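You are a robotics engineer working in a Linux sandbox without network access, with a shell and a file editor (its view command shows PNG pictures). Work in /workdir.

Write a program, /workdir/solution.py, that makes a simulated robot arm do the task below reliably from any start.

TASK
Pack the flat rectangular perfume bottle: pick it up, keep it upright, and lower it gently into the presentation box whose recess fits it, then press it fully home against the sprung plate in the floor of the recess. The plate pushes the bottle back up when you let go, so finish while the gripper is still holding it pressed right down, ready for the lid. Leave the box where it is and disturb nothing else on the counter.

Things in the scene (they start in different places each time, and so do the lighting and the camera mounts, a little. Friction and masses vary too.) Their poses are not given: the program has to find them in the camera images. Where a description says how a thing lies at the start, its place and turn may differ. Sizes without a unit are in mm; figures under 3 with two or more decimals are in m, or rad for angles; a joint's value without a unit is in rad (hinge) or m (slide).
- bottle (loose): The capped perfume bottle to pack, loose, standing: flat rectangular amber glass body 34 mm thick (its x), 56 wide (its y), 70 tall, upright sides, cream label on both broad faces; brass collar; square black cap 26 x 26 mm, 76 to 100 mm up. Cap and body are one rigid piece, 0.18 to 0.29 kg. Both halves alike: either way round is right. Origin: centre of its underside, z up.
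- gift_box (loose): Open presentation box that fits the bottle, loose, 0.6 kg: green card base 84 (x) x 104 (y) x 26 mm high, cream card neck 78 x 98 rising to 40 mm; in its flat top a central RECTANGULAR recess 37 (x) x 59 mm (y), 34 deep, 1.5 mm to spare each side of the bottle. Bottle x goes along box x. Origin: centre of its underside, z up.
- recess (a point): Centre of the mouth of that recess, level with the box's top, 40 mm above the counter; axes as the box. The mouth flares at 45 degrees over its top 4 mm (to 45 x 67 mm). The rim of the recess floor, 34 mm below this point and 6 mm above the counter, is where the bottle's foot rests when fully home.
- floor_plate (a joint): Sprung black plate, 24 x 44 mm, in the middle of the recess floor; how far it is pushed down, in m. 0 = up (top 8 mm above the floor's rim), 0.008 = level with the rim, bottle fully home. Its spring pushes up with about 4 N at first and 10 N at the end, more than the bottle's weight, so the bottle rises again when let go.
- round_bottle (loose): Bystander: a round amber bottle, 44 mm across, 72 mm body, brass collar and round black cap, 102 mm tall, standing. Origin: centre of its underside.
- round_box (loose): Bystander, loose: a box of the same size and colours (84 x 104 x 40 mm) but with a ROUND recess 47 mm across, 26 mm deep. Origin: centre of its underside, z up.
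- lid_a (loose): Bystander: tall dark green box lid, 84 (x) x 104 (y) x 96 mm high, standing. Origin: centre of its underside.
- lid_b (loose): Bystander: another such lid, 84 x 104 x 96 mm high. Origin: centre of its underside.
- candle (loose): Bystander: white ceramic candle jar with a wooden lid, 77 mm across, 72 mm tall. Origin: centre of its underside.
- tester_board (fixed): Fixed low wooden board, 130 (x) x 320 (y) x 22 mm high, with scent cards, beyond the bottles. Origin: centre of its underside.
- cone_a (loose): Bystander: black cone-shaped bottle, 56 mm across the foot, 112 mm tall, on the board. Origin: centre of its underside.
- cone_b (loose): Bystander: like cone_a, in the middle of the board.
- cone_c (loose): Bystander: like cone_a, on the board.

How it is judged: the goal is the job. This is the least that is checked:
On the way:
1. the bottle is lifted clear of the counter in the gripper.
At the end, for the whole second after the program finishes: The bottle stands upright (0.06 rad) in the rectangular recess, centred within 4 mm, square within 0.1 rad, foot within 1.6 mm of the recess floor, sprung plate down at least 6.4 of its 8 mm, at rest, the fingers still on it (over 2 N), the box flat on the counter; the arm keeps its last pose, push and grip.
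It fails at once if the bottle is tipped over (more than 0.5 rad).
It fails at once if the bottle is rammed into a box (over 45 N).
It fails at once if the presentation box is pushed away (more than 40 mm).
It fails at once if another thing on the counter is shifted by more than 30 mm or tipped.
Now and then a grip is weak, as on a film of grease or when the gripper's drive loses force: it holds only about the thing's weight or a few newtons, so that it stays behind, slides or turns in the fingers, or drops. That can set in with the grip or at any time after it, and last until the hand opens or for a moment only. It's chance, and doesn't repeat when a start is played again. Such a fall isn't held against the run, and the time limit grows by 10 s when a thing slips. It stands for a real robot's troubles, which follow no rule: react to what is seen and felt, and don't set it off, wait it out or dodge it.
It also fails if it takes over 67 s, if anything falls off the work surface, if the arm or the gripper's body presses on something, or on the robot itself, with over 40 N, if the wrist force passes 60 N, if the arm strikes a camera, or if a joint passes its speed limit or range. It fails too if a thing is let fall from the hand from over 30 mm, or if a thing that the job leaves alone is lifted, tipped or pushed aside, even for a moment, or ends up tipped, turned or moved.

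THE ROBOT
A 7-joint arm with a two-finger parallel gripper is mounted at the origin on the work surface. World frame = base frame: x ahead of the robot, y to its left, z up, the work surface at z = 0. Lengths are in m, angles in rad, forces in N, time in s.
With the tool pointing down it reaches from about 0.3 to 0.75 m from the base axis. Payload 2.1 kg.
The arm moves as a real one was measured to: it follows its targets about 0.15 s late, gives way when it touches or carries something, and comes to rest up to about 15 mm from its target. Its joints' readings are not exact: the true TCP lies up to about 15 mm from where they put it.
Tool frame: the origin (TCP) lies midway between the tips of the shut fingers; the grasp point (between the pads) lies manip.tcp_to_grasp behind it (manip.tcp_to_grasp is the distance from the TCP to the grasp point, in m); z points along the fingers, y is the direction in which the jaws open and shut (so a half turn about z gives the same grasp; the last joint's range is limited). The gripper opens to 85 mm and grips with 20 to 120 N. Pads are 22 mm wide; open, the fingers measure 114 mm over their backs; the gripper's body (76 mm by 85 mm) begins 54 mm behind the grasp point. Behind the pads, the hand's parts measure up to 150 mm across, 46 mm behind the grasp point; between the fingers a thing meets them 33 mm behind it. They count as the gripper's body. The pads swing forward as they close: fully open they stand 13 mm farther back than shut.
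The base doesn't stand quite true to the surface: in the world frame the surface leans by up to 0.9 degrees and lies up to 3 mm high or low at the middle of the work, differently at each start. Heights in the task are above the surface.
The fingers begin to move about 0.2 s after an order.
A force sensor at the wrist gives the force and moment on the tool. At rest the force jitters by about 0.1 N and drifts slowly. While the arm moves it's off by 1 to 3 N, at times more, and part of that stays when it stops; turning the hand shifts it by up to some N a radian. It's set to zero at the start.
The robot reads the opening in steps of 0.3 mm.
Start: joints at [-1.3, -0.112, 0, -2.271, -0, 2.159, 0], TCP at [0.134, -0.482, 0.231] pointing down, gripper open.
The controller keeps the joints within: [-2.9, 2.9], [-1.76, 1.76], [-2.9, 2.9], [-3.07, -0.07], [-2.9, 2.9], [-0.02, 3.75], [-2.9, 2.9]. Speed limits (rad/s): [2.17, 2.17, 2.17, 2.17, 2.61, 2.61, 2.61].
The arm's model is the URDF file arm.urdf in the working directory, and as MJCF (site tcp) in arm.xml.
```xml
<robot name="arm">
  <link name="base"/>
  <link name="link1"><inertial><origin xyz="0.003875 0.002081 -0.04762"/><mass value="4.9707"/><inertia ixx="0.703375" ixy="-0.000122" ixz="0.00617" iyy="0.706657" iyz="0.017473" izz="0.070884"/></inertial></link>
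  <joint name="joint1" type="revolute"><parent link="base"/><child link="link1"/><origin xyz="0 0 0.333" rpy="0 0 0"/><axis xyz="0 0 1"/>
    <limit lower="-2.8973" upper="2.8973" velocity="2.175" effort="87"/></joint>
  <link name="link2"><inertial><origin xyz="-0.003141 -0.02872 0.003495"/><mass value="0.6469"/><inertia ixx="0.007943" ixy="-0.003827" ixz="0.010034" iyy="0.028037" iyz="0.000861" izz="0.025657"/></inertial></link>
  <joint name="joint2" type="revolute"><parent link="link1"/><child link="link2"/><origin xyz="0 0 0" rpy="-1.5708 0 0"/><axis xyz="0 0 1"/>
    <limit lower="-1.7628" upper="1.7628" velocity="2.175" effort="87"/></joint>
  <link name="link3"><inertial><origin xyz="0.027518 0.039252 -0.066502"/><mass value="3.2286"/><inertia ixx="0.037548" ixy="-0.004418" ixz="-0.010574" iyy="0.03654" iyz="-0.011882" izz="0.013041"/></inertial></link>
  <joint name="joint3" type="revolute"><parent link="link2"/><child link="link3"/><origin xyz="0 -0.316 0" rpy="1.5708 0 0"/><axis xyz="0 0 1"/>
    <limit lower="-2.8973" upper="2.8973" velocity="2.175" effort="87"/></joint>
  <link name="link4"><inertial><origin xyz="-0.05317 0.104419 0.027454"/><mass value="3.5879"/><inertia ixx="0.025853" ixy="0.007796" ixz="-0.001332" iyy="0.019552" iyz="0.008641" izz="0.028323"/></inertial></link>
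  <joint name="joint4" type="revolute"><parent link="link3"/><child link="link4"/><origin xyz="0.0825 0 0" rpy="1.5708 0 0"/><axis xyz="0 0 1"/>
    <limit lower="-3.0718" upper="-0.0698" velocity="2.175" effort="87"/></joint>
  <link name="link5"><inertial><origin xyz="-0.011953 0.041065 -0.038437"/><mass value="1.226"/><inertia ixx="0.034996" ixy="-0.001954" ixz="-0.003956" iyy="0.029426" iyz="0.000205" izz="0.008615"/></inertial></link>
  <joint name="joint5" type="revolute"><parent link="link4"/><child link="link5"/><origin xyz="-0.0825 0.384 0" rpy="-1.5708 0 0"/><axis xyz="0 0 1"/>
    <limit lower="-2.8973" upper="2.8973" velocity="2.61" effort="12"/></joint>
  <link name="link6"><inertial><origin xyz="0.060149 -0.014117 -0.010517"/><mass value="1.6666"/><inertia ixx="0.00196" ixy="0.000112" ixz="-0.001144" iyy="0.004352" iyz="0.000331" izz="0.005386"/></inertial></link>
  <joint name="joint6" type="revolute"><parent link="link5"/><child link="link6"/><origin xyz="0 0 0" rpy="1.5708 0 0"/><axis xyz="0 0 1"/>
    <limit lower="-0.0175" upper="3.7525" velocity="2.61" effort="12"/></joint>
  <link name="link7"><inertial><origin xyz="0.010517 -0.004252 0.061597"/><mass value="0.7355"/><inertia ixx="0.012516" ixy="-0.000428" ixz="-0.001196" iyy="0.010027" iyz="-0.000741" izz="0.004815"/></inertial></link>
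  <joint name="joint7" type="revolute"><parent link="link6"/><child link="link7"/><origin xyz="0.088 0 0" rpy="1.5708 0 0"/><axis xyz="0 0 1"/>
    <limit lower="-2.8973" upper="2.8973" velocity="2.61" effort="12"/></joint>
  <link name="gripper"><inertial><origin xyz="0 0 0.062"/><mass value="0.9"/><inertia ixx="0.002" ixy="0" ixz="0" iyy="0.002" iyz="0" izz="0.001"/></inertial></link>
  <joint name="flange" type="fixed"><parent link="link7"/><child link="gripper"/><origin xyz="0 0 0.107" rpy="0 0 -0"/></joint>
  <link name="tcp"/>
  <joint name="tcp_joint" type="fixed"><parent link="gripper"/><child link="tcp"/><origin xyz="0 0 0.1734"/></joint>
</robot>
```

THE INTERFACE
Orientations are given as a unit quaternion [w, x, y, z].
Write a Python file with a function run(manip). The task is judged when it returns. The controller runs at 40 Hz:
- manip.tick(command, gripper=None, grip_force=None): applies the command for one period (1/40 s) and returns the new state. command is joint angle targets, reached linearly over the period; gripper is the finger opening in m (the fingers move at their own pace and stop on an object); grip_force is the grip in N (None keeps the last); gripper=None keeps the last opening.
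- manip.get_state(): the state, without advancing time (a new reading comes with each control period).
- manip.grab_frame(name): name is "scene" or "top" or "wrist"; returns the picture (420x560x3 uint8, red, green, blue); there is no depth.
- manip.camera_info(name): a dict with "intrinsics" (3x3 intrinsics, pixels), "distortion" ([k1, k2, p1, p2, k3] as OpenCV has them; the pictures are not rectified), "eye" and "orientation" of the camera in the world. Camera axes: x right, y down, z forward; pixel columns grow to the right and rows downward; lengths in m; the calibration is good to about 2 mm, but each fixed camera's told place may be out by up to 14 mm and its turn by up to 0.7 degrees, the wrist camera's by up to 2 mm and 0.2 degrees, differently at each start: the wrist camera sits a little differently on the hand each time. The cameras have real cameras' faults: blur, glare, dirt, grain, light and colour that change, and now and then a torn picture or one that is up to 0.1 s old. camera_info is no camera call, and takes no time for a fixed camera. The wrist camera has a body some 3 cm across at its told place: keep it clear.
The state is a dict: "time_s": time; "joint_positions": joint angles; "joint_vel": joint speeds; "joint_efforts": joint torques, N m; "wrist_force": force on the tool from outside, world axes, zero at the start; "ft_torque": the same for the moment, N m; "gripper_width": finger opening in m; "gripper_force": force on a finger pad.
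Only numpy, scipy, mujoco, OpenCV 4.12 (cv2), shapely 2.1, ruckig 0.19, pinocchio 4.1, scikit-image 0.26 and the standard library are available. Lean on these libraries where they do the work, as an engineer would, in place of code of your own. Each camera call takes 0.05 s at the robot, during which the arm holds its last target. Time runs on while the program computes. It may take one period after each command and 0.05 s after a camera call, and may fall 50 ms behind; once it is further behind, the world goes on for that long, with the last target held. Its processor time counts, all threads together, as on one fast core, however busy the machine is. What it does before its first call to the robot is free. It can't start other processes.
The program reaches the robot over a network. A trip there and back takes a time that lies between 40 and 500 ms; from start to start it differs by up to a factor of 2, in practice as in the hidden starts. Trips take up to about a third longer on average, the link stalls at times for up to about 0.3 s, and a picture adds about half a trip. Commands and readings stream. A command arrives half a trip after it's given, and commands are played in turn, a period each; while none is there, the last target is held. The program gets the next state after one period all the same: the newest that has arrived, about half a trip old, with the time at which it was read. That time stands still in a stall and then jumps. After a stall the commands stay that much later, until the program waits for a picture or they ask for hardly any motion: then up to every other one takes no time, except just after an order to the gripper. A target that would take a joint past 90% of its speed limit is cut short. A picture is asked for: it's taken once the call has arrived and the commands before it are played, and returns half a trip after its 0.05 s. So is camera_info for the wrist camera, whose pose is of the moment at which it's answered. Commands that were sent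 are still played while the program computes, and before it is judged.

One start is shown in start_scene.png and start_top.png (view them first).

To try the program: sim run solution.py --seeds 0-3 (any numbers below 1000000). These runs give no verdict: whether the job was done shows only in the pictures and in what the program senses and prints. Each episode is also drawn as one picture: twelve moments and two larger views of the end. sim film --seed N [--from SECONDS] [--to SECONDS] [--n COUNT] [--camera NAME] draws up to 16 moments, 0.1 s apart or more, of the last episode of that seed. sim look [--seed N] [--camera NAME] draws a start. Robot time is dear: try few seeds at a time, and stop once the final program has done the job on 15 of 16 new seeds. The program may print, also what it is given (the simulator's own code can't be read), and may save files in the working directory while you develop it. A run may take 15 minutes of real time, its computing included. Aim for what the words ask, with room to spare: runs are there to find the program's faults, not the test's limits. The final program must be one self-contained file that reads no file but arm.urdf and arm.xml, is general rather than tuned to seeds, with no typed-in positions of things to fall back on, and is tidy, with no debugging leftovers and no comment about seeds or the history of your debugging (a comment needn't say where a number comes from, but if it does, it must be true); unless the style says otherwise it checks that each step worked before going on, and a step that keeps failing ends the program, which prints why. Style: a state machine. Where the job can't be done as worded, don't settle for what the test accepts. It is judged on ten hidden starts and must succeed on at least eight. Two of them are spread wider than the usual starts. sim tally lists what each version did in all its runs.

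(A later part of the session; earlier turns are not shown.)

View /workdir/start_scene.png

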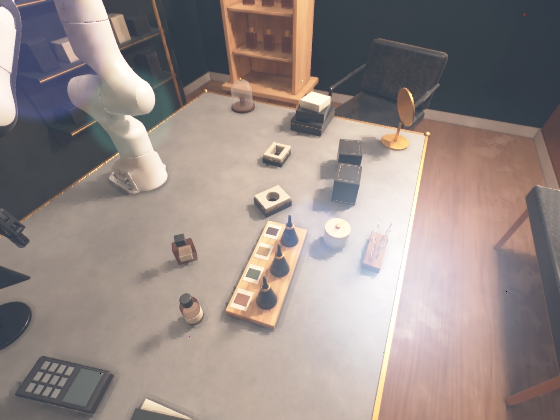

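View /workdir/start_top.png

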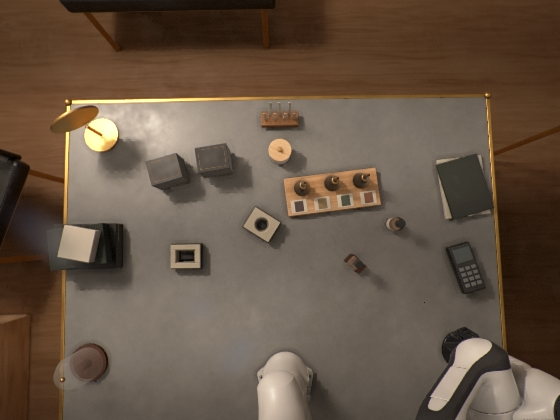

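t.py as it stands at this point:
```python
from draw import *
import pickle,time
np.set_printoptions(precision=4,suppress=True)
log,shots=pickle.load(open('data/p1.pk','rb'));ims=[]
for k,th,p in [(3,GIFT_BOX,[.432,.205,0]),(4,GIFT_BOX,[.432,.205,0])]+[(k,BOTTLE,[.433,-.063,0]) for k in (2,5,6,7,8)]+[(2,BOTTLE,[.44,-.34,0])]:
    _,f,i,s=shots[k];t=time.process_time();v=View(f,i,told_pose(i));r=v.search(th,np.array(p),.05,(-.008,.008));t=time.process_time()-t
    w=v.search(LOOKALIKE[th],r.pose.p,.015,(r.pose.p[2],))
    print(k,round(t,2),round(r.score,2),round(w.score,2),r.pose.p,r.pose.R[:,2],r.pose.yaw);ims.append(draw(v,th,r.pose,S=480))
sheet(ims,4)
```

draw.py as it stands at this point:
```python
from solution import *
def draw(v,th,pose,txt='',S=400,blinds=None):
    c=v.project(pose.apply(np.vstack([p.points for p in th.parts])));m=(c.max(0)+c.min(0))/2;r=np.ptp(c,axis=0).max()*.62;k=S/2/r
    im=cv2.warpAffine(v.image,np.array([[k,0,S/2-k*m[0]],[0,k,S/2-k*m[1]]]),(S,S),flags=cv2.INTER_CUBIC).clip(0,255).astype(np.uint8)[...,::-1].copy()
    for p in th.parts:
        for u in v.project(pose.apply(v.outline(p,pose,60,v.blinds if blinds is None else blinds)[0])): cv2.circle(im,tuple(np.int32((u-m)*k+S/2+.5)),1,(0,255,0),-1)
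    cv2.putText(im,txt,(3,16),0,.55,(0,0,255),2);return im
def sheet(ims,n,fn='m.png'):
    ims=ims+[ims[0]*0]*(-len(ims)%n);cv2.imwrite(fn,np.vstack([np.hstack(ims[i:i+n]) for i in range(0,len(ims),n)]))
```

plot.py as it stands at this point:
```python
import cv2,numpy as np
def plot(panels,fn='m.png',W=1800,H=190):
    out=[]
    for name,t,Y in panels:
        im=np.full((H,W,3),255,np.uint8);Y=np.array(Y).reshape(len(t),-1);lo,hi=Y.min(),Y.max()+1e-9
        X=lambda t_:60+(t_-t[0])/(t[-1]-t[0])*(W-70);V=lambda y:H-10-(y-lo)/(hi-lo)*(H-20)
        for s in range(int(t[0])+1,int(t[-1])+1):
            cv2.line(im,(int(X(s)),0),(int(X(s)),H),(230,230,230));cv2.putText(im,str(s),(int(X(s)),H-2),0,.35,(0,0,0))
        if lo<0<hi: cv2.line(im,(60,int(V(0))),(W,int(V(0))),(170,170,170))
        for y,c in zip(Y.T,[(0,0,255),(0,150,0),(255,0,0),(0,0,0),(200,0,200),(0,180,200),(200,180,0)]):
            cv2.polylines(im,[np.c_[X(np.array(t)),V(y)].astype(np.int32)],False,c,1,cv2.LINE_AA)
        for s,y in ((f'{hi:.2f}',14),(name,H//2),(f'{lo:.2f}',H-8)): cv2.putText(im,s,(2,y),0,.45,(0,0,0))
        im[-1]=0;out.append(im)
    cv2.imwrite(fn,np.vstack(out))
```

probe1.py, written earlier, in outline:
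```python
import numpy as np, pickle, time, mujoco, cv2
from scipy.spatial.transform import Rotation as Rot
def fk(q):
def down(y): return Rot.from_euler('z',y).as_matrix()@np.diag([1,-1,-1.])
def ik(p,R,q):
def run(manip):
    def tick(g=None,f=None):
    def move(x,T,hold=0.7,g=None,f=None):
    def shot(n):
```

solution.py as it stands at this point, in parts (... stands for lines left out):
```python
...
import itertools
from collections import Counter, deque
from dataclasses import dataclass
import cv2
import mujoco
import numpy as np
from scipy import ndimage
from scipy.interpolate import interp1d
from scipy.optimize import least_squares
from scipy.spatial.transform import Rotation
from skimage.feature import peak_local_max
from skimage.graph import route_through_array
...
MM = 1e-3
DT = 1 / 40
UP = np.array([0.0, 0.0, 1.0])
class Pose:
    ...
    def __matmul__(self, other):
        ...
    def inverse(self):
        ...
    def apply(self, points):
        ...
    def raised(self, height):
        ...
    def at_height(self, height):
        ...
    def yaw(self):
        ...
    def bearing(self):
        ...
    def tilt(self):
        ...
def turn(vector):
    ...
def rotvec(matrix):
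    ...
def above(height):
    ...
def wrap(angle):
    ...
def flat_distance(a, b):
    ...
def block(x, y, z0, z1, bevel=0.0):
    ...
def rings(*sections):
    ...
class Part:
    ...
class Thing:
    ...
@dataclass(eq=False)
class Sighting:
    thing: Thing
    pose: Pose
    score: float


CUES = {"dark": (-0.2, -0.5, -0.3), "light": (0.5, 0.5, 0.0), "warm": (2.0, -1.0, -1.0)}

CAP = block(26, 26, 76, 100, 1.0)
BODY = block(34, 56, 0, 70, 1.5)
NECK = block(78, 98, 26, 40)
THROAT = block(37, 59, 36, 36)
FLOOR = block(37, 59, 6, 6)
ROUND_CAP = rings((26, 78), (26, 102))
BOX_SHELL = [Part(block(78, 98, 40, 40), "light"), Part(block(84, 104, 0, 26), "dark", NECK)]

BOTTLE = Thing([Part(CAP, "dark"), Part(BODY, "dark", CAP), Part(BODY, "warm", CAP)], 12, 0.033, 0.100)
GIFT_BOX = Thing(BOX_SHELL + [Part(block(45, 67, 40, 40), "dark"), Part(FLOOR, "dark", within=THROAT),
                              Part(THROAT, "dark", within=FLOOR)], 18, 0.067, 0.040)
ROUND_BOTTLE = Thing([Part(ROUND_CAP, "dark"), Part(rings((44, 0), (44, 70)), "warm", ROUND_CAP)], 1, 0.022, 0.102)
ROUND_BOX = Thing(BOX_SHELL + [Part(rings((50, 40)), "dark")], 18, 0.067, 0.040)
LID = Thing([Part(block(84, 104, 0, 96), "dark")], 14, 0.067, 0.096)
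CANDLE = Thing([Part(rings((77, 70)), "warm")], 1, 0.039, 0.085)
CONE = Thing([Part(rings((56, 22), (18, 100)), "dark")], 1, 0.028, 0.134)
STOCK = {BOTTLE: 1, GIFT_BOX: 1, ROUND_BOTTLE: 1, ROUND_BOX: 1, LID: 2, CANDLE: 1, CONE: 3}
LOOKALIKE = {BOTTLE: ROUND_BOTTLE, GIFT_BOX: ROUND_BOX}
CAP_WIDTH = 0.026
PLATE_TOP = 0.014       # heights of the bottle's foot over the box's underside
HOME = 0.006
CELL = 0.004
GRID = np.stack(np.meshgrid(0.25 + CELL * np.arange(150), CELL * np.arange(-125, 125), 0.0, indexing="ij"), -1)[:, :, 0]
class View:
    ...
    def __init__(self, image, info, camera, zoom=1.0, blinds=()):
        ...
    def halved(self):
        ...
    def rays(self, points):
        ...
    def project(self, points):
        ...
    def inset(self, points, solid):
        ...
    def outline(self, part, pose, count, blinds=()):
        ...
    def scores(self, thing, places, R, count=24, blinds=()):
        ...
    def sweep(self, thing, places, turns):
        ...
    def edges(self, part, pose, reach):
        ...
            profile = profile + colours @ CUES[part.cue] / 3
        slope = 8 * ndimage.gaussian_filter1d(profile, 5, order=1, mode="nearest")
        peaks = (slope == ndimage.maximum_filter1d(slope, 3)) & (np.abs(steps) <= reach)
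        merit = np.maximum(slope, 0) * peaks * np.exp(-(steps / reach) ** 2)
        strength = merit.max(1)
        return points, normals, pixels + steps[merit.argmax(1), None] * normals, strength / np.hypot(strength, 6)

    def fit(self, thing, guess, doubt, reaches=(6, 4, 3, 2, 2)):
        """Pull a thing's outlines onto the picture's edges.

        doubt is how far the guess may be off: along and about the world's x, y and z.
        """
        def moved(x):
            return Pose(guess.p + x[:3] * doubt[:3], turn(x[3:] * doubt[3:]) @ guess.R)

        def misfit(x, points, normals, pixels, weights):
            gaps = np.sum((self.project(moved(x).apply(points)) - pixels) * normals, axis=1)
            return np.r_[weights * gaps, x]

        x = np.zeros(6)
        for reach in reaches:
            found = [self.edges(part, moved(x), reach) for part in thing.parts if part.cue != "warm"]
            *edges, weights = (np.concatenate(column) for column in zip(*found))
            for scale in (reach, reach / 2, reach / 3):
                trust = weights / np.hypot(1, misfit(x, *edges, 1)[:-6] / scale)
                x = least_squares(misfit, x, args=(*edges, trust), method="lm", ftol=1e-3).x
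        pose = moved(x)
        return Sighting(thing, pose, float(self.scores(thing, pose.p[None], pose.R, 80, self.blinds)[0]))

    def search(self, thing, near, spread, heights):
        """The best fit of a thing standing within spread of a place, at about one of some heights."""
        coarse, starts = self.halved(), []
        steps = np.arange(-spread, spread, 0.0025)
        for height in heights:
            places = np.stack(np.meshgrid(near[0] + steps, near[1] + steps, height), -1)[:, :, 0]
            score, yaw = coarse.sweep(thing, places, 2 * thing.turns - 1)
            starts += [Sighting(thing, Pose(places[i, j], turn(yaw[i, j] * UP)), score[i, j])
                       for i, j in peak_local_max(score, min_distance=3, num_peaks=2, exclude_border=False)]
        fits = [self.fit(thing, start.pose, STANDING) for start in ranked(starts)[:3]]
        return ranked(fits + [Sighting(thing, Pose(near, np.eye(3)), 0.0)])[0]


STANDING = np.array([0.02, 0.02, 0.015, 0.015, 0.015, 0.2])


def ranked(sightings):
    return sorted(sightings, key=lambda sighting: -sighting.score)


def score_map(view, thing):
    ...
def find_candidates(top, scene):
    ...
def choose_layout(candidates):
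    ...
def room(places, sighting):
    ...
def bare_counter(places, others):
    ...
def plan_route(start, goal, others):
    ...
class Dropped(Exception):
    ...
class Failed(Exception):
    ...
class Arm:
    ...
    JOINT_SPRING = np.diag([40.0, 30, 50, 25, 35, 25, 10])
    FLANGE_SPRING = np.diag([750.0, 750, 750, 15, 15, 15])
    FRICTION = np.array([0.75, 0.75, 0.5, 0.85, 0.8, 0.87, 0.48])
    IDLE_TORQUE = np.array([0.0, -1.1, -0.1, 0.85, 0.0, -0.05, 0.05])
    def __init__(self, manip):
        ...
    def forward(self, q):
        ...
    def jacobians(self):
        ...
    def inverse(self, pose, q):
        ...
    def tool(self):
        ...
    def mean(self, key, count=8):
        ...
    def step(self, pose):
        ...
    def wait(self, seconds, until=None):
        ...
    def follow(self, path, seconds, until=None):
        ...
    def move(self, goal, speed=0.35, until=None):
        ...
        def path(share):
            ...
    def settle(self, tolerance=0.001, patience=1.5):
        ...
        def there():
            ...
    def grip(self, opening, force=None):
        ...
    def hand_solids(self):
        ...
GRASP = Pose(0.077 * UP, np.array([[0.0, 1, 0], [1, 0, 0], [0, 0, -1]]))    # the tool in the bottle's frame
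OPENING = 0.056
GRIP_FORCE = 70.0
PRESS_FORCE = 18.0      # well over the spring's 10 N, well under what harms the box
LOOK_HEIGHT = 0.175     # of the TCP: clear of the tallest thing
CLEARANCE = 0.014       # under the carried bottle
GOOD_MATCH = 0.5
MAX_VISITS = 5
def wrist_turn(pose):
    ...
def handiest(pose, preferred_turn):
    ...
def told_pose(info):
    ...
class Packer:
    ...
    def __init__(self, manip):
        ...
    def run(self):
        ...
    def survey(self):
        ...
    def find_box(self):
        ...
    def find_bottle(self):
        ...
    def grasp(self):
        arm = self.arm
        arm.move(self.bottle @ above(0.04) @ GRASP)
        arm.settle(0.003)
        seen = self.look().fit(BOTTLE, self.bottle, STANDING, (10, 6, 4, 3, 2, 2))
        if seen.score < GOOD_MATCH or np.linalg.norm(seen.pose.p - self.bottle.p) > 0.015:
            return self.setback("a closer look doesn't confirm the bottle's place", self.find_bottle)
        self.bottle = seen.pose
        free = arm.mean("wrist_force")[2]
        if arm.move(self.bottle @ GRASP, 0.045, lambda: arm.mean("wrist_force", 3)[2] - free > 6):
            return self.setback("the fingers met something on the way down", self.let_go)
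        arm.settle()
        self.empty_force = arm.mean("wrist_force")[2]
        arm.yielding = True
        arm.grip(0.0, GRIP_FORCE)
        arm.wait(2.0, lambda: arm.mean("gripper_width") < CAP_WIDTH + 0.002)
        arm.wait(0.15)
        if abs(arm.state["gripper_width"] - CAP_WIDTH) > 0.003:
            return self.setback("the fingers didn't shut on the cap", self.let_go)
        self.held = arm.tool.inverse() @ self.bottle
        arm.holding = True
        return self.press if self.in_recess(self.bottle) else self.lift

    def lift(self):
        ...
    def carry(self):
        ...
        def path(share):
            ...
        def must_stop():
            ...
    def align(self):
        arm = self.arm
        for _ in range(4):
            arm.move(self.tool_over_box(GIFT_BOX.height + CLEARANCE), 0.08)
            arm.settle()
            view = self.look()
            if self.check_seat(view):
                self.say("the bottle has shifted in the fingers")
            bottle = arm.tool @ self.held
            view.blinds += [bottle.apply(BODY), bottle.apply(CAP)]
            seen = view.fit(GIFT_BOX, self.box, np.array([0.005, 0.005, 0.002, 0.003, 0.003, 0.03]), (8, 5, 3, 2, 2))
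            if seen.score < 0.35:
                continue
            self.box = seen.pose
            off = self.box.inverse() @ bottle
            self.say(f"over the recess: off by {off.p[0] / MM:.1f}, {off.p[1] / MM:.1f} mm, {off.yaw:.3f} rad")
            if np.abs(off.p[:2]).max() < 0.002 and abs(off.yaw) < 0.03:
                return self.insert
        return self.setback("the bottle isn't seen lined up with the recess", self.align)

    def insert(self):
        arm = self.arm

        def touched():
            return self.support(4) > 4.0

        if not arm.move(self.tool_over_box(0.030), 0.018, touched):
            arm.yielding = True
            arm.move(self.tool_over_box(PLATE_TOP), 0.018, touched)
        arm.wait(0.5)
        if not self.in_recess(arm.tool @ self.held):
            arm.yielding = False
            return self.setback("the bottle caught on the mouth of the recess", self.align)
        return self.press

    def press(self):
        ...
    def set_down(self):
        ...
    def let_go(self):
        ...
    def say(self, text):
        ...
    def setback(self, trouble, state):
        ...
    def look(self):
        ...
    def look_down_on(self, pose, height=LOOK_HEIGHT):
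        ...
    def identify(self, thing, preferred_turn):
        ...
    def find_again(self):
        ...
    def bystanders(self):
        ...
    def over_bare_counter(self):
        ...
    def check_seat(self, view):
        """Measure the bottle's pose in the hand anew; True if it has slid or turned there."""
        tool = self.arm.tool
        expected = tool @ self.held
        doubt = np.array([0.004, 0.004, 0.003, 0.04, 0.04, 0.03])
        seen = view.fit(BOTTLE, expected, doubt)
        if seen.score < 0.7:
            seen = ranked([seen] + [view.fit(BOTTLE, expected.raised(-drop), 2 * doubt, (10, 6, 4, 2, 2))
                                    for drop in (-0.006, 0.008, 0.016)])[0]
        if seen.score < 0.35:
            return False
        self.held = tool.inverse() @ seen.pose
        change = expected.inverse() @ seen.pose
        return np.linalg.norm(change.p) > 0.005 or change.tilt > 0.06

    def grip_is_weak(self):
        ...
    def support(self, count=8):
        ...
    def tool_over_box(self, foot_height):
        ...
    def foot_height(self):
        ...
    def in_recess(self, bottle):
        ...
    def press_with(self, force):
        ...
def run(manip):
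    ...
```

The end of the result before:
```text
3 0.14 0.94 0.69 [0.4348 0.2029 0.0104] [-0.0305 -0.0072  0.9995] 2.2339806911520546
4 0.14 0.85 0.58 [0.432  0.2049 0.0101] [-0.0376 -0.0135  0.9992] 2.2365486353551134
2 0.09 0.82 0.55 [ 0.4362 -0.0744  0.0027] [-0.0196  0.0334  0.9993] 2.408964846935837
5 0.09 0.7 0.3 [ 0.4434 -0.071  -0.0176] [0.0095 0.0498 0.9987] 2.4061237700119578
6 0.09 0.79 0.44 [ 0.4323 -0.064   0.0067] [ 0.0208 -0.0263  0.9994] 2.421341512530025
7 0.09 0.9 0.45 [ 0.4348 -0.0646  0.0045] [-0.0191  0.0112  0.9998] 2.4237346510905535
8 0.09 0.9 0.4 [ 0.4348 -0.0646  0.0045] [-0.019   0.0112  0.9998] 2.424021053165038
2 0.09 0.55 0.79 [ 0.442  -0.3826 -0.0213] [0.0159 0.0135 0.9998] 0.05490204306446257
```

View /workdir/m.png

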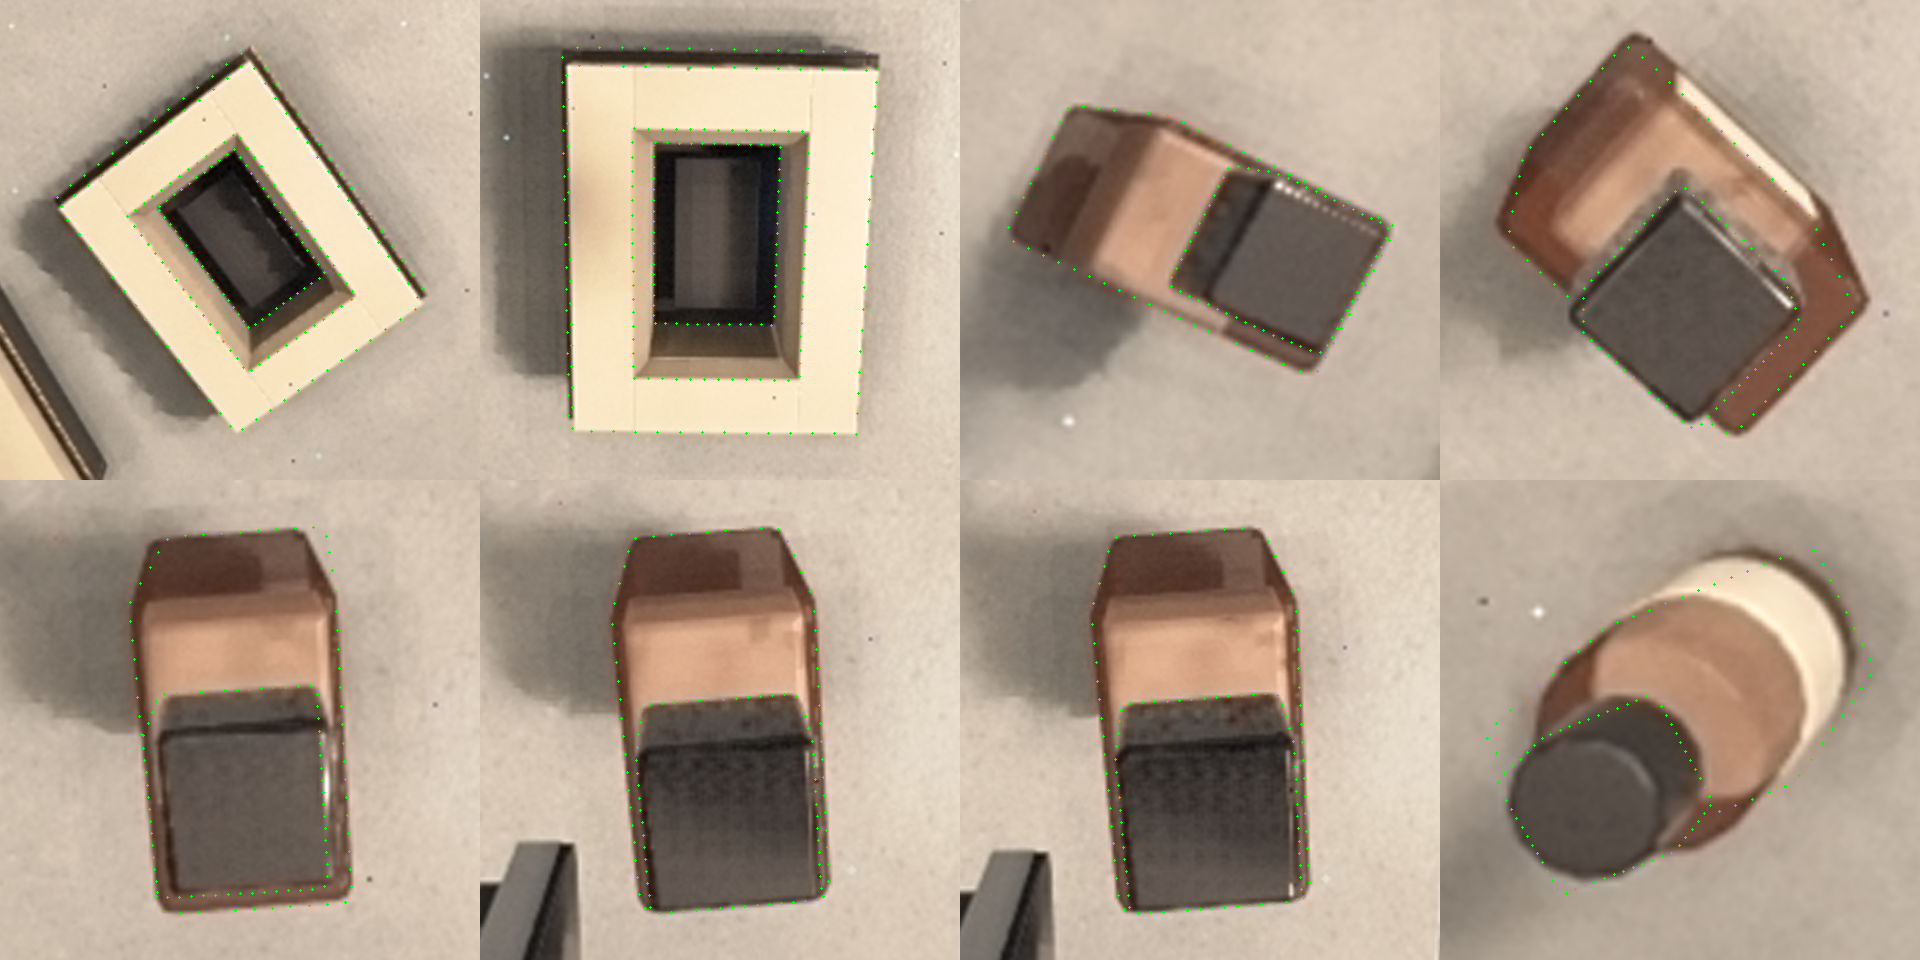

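```bash
cd /workdir; python3 - <<'E'
s=open('solution.py').read()
def rep(a,b):
    global s
    assert s.count(a)==1,a
    s=s.replace(a,b)
rep('''"warm": (2.0, -1.0, -1.0)}''','''"warm": (2.0, -1.0, -1.0),
        "amber": (0.6, -1.0, -0.6)}''')
rep('Part(BODY, "dark", CAP)','Part(BODY, "amber", CAP)')
rep('''    def fit(self, thing, guess, doubt, reaches=(6, 4, 3, 2, 2)):
        """Pull a thing's outlines onto the picture's edges.

        doubt is how far the guess may be off: along and about the world's x, y and z.
        """''','''    def fit(self, thing, guess, doubt, nudge=(0, 0, 0), reaches=(6, 4, 3, 2)):
        """Pull a thing's outlines onto the picture's edges, starting a nudge away from a guess.

        doubt is how far the guess may be off: along and about the world's x, y and z.
        """''')
rep("x = np.zeros(6)\n","x = np.r_[nudge / doubt[:3], 0, 0, 0]\n")
rep('''    def search(self''','''    def refit(self, thing, guess, doubt):
        """The best of several fits round a guess, since a single one can lock onto a neighbouring edge."""
        ray = guess.p + thing.height / 2 * UP - self.camera.p
        nudges = [0.03 * ray, -0.03 * ray, *(0.003 * np.array([[1, 1, 0], [1, -1, 0], [-1, 1, 0], [-1, -1, 0]]))]
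        fits = [self.fit(thing, guess, doubt, nudge) for nudge in nudges]
        return ranked(fits + [self.fit(thing, guess, doubt, reaches=(3, 2, 2))])[0]

    def search(self''')
rep('''        return ranked(fits + [Sighting(thing, Pose(near, np.eye(3)), 0.0)])[0]
''','''        if not fits:
            return Sighting(thing, Pose(near, np.eye(3)), 0.0)
        best = ranked(fits)[0]
        return ranked([best, self.refit(thing, best.pose, STANDING)])[0]
''')
rep("0.015, 0.015, 0.015, 0.2]","0.015, 0.02, 0.02, 0.2]")
rep("self.look().fit(BOTTLE, self.bottle, STANDING, (10, 6, 4, 3, 2, 2))","self.look().refit(BOTTLE, self.bottle, STANDING)")
rep("view.fit(GIFT_BOX, self.box, np.array([0.005, 0.005, 0.002, 0.003, 0.003, 0.03]), (8, 5, 3, 2, 2))","view.refit(GIFT_BOX, self.box, np.array([0.005, 0.005, 0.002, 0.003, 0.003, 0.03]))")
rep("seen = view.fit(BOTTLE, expected, doubt)","seen = view.refit(BOTTLE, expected, doubt)")
rep("view.fit(BOTTLE, expected.raised(-drop), 2 * doubt, (10, 6, 4, 2, 2))","view.fit(BOTTLE, expected, 3 * doubt, -drop * UP, (10, 6, 4, 2, 2))")
rep('''        if not arm.move(self.tool_over_box(0.030), 0.018, touched):''','''        arm.move(self.tool_over_box(GIFT_BOX.height + 0.004), 0.018, touched)
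        arm.settle()
        if not arm.move(self.tool_over_box(0.030), 0.012, touched):''')
open('solution.py','w').write(s)
E
OMP_NUM_THREADS=1 python3 t.py
cat > wrap.txt <<'E'


import pickle as _pk, time as _tm
def run(manip):
    L=dict(ticks=[],fits=[],frames=[],says=[])
    class M:
        def __getattr__(s,k): return getattr(manip,k)
        def tick(s,c,g=None,f=None):
            g,f=inject(P,g,f);r=manip.tick(c,g,f);a=P.arm;L['ticks'].append((c,a.reference.p,a.reference.R,r,a.integral,a.push));return r
        def grab_frame(s,n):
            f=manip.grab_frame(n)
            if n!='wrist': L['frames'].append((n,f,manip.camera_info(n)))
            return f
    o=View.refit
    def refit(v,th,g,d):
        r=o(v,th,g,d)
        if th in LOOKALIKE: L['fits'].append((P.arm.state['time_s'],th is BOTTLE,v.source[0],v.source[1],(v.camera.p,v.camera.R),list(v.blinds),(g.p,g.R),d,(r.pose.p,r.pose.R),r.score,(P.arm.tool.p,P.arm.tool.R)))
        return r
    View.refit=refit
    P=Packer(M());fn=f'data/run_{_tm.time():.0f}_{abs(P.mount.p[1])*1e7:.0f}.pk';print(fn)
    try: P.run()
    finally: _pk.dump(L,open(fn,'wb'))
def inject(P,g,f): return g,f
E
cat > show.py <<'E'
from draw import *
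from plot import plot
import pickle,sys,glob
from probe1 import fk
np.set_printoptions(precision=1,suppress=True,linewidth=170)
ims=[];P=[]
for fn in sorted(glob.glob('data/run_*'))[int(sys.argv[1]):int(sys.argv[2]) if len(sys.argv)>2 else None]:
    L=pickle.load(open(fn,'rb'));print(fn)
    for t,b,im,info,cam,bl,g,d,r,sc,tool in L['fits']:
        v=View(im,info,Pose(*cam),blinds=bl);r=Pose(*r);h=Pose(*tool).inverse()@r
        ims.append(draw(v,BOTTLE if b else GIFT_BOX,r,f'{t:.1f} {sc:.2f}',S=280));print(f' {t:5.1f}','bot' if b else 'box',f'{sc:.2f}',r.p*1e3,r.R[:2,2]*1e3,f'{r.yaw:.3f}','in tool',h.p*1e3,h.R[:2,2]*1e3)
    T=L['ticks'];g=lambda k:np.array([x[3][k] for x in T]);t=g('time_s');F=[fk(q) for q in g('joint_positions')]
    P+=[('e',t,np.array([(f[0]-x[1])*1e3 for f,x in zip(F,T)]).clip(-6,6)),('r',t,np.array([rotvec(f[1]@x[2].T)*1e3 for f,x in zip(F,T)]).clip(-25,25)),('F',t,g('wrist_force')),('z,w,g',t,np.c_[[min(f[0][2]*1e3,160) for f in F],g('gripper_width')*1e3,g('gripper_force')]),('I',t,[x[4] for x in T])]
sheet(ims,7);plot(P,'m2.png',H=min(220,1900//len(P)))
E
cat solution.py wrap.txt > dev.py; sim run dev.py --seeds 0-1; python3 show.py -2
```

View /workdir/m.png

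View /workdir/m2.png

```text
3 0.41 0.94 0.69 [0.4349 0.2029 0.0104] [-0.0321 -0.0077  0.9995] 2.2341910204440705
4 0.41 0.86 0.6 [0.4318 0.2047 0.0106] [-0.0401 -0.0146  0.9991] 2.2364839322684573
2 0.27 0.83 0.56 [ 0.4364 -0.0745  0.0023] [-0.0202  0.0359  0.9992] 2.4095754346155216
5 0.27 0.72 0.29 [ 0.4432 -0.0712 -0.0176] [0.0121 0.0529 0.9985] 2.4075025260911427
6 0.28 0.8 0.44 [ 0.4319 -0.0633  0.0058] [ 0.0276 -0.0344  0.999 ] 2.4272950536172155
7 0.26 0.91 0.46 [ 0.4349 -0.0647  0.0047] [-0.0215  0.0118  0.9997] 2.4219201054758894
8 0.27 0.9 0.48 [ 0.4349 -0.0647  0.0049] [-0.0226  0.012   0.9997] 2.4224198056897857
2 0.27 0.59 0.79 [ 0.4449 -0.3801 -0.0172] [-0.0507  0.0046  0.9987] 0.7625011407698242
seed 0: stopped at 77.00 s: out of time (77.0 s, 7.96 s of it while the program computed)
  peaks (forces smoothed over 0.04 s; joint_speed as a share of its limit): {'wrist_N': 16.85, 'joint_speed': 0.57}
  printed:
    data/run_1799213858_32835.pk
    [  6.6 s] match 0.68 (its round twin 0.40) at [0.433 0.205 0.01 ]
    [  9.7 s] match 0.79 (its round twin 0.46) at [ 0.432 -0.063  0.005]
    [ 17.0 s] lifted, weight 2.4 N
    [ 17.0 s] carrying 0.30 m at 64 mm
    [ 21.4 s] over the recess: off by 1.4, 0.1 mm, -0.007 rad
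    [ 31.0 s] pressing with 19.2 N: the last rise in force moved it 0.2 mm, foot 7.8 mm over the floor, off by -1.6, -1.4 mm, tilt 0.048 rad, grip 72 N
    [ 31.0 s] the bottle isn't held square and home; next: set_down
    [ 41.8 s] the fingers didn't shut on the cap; next: let_go
    [ 49.8 s] the bottle slipped out of the fingers; next: let_go
    [ 58.6 s] the bottle didn't come up firmly with the hand; next: set_down
    [ 74.6 s] pressing with 18.4 N: the last rise in force moved it 0.1 mm, foot 12.1 mm over the floor, off by -2.6, -0.8 mm, tilt 0.059 rad, grip 75 N
    [ 74.6 s] the bottle isn't held square and home; next: set_down
seed 1: ran (48.98 s, 5.94 s of it while the program computed)
  peaks (forces smoothed over 0.04 s; joint_speed as a share of its limit): {'wrist_N': 15.99, 'joint_speed': 0.52}
  printed:
    data/run_1799213858_32806.pk
    [  5.9 s] match 0.95 (its round twin 0.67) at [ 0.571 -0.029  0.007]
    [  9.4 s] match 0.87 (its round twin 0.52) at [ 0.425 -0.288  0.003]
    [ 16.8 s] lifted, weight 2.4 N
    [ 16.8 s] carrying 0.41 m at 61 mm
    [ 22.0 s] over the recess: off by -1.1, 2.1 mm, 0.010 rad
    [ 24.7 s] over the recess: off by 1.3, 1.4 mm, -0.001 rad
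    [ 34.1 s] pressing with 18.3 N: the last rise in force moved it 0.2 mm, foot 8.9 mm over the floor, off by -1.3, 2.1 mm, tilt 0.036 rad, grip 78 N
    [ 34.1 s] the bottle isn't held square and home; next: set_down
    [ 47.5 s] pressing with 18.3 N: the last rise in force moved it 0.2 mm, foot 0.6 mm over the floor, off by -1.3, -0.8 mm, tilt 0.042 rad, grip 72 N
    [ 47.5 s] done: the bottle is held pressed home
seed 0 drawn, picture: /workdir/pics/film_5_0.png
seed 1 drawn, picture: /workdir/pics/film_5_1.png
2 run
data/run_1799213858_32806.pk
   5.9 box 0.95 [570.6 -28.7   7.2] [-16.6   5.9] 2.201 in tool [  4.3  35.1 168. ] [-10.2 -16.4]
   9.4 bot 0.87 [ 425.1 -288.5    2.7] [ 3.4 12.2] 0.938 in tool [ 33.3  12.3 171.8] [ -7.7 -10.9]
  11.7 bot 0.87 [ 423.8 -286.3    7.1] [ 2.8 27.6] -2.203 in tool [ -3.8  -0.2 112.6] [ -6.7 -12.8]
  16.5 bot 0.95 [ 423.2 -286.5   18.9] [ 6.7 26.6] -2.203 in tool [-0.9  0.5 78.9] [ 6.7 -1.1]
  22.0 bot 0.82 [570.  -26.   59.3] [-19.8 -13.7] -0.933 in tool [ 0.7 -0.7 80.7] [-7.5 13.4]
  22.0 box 0.59 [569.7 -28.5   7.2] [-15.7   7.2] -0.943 in tool [ -1.9   0.4 132.8] [ 8.2 -1. ]
  24.7 bot 0.82 [570.9 -28.1  60.4] [-35.5   3.3] -0.944 in tool [ 2.1 -0.1 80.6] [-25.3   4.8]
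  24.7 box 0.59 [569.8 -28.3   7.4] [-15.4   7.7] -0.944 in tool [  1.   -2.1 133.6] [-6.4 12.9]
  33.7 bot 0.79 [570.5 -25.9  22.3] [-44.7 -12.6] -0.941 in tool [ 4.7  0.4 68.7] [-62.6   2.2]
  38.0 bot 0.67 [568.3 -34.1  32.6] [-35.4  34.3] 2.155 in tool [ -9.1   0.1 142.1] [ -8.8 -35.6]
  40.2 bot 0.80 [568.9 -28.9  21.4] [18.5  9.9] -0.946 in tool [  3.   -6.1 127. ] [28.1 49.9]
  47.1 bot 0.83 [568.3 -27.7  13.9] [ 17.2 -18.7] -0.941 in tool [ 0.5 -1.  76.8] [-20.1  21.2]
data/run_1799213858_32835.pk
   6.6 box 0.68 [433.2 204.7  10.2] [-43.3 -17.1] 2.235 in tool [  1.1   4.4 165.5] [-45.7 -14.9]
   9.7 bot 0.79 [432.4 -63.3   5.4] [ 24.8 -31.2] 2.427 in tool [ -0.5   4.1 168.3] [-6.1 35.4]
  11.6 bot 0.88 [434.8 -65.    4.2] [-20.8  18.7] -0.726 in tool [  0.3   2.5 117.3] [  6.1 -68.6]
  16.6 bot 0.95 [432.5 -63.7  21.4] [-21.3  12.6] -0.722 in tool [-0.2 -2.3 75. ] [-4.7  5.6]
  21.4 bot 0.82 [430.6 203.6  63.8] [-42.7 -17.3] -0.912 in tool [-0.3 -2.3 74.8] [-5.   6.7]
  21.4 box 0.64 [431.9 205.5  11.4] [-43.1 -16.2] -0.905 in tool [ -0.2  -4.1 127.3] [-4.6  5.7]
  30.6 bot 0.85 [429.2 205.7  25. ] [-68.4 -56.8] -0.899 in tool [-0.7 -2.8 64.5] [-51.8  22.6]
  36.4 bot 0.74 [427.4 203.3  28.5] [ 49.7 -11. ] 2.252 in tool [ -5.8   0.6 144.6] [29.8 38.7]
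  38.5 bot 0.72 [428.7 198.4  43.3] [-1.7 -7.1] -0.899 in tool [ -2.8   3.8 103.7] [-35.4 -32.5]
  44.1 bot 0.79 [431.9 202.5  37.8] [ 8.3 30.8] 2.245 in tool [  4.4  -0.8 137.2] [ 34.8 -17.4]
  46.3 bot 0.84 [431.6 202.3  41.1] [-3.5 37.4] -0.891 in tool [ -1.1  -0.3 113.4] [ -6.1 -10.7]
  52.3 bot 0.81 [429.9 201.4  26.7] [ 6.2 36.8] 2.237 in tool [ -1.5  -0.3 147.2] [ 18.6 -25.4]
  54.7 bot 0.84 [431.1 202.9  40.5] [-2.9 28.3] -0.910 in tool [  0.7   0.1 102.6] [-10.6   1.2]
  58.3 bot 0.91 [430.7 205.   42.6] [54.5 46.8] -0.906 in tool [-0.8 -3.1 89.2] [62.5 23.3]
  62.8 bot 0.85 [433.1 203.4  30.2] [10.9 48.1] 2.232 in tool [  5.8   3.4 145.1] [ 32.2 -30.9]
  65.4 bot 0.86 [430.9 204.1  30.4] [13.3 46. ] -0.909 in tool [ -2.5  -2.1 115.9] [3.7 3.9]
  74.2 bot 0.82 [428.9 206.8  29.4] [ 15.7 -10.5] -0.907 in tool [ 0.6 -2.7 70.3] [-33.6  45.5]
```

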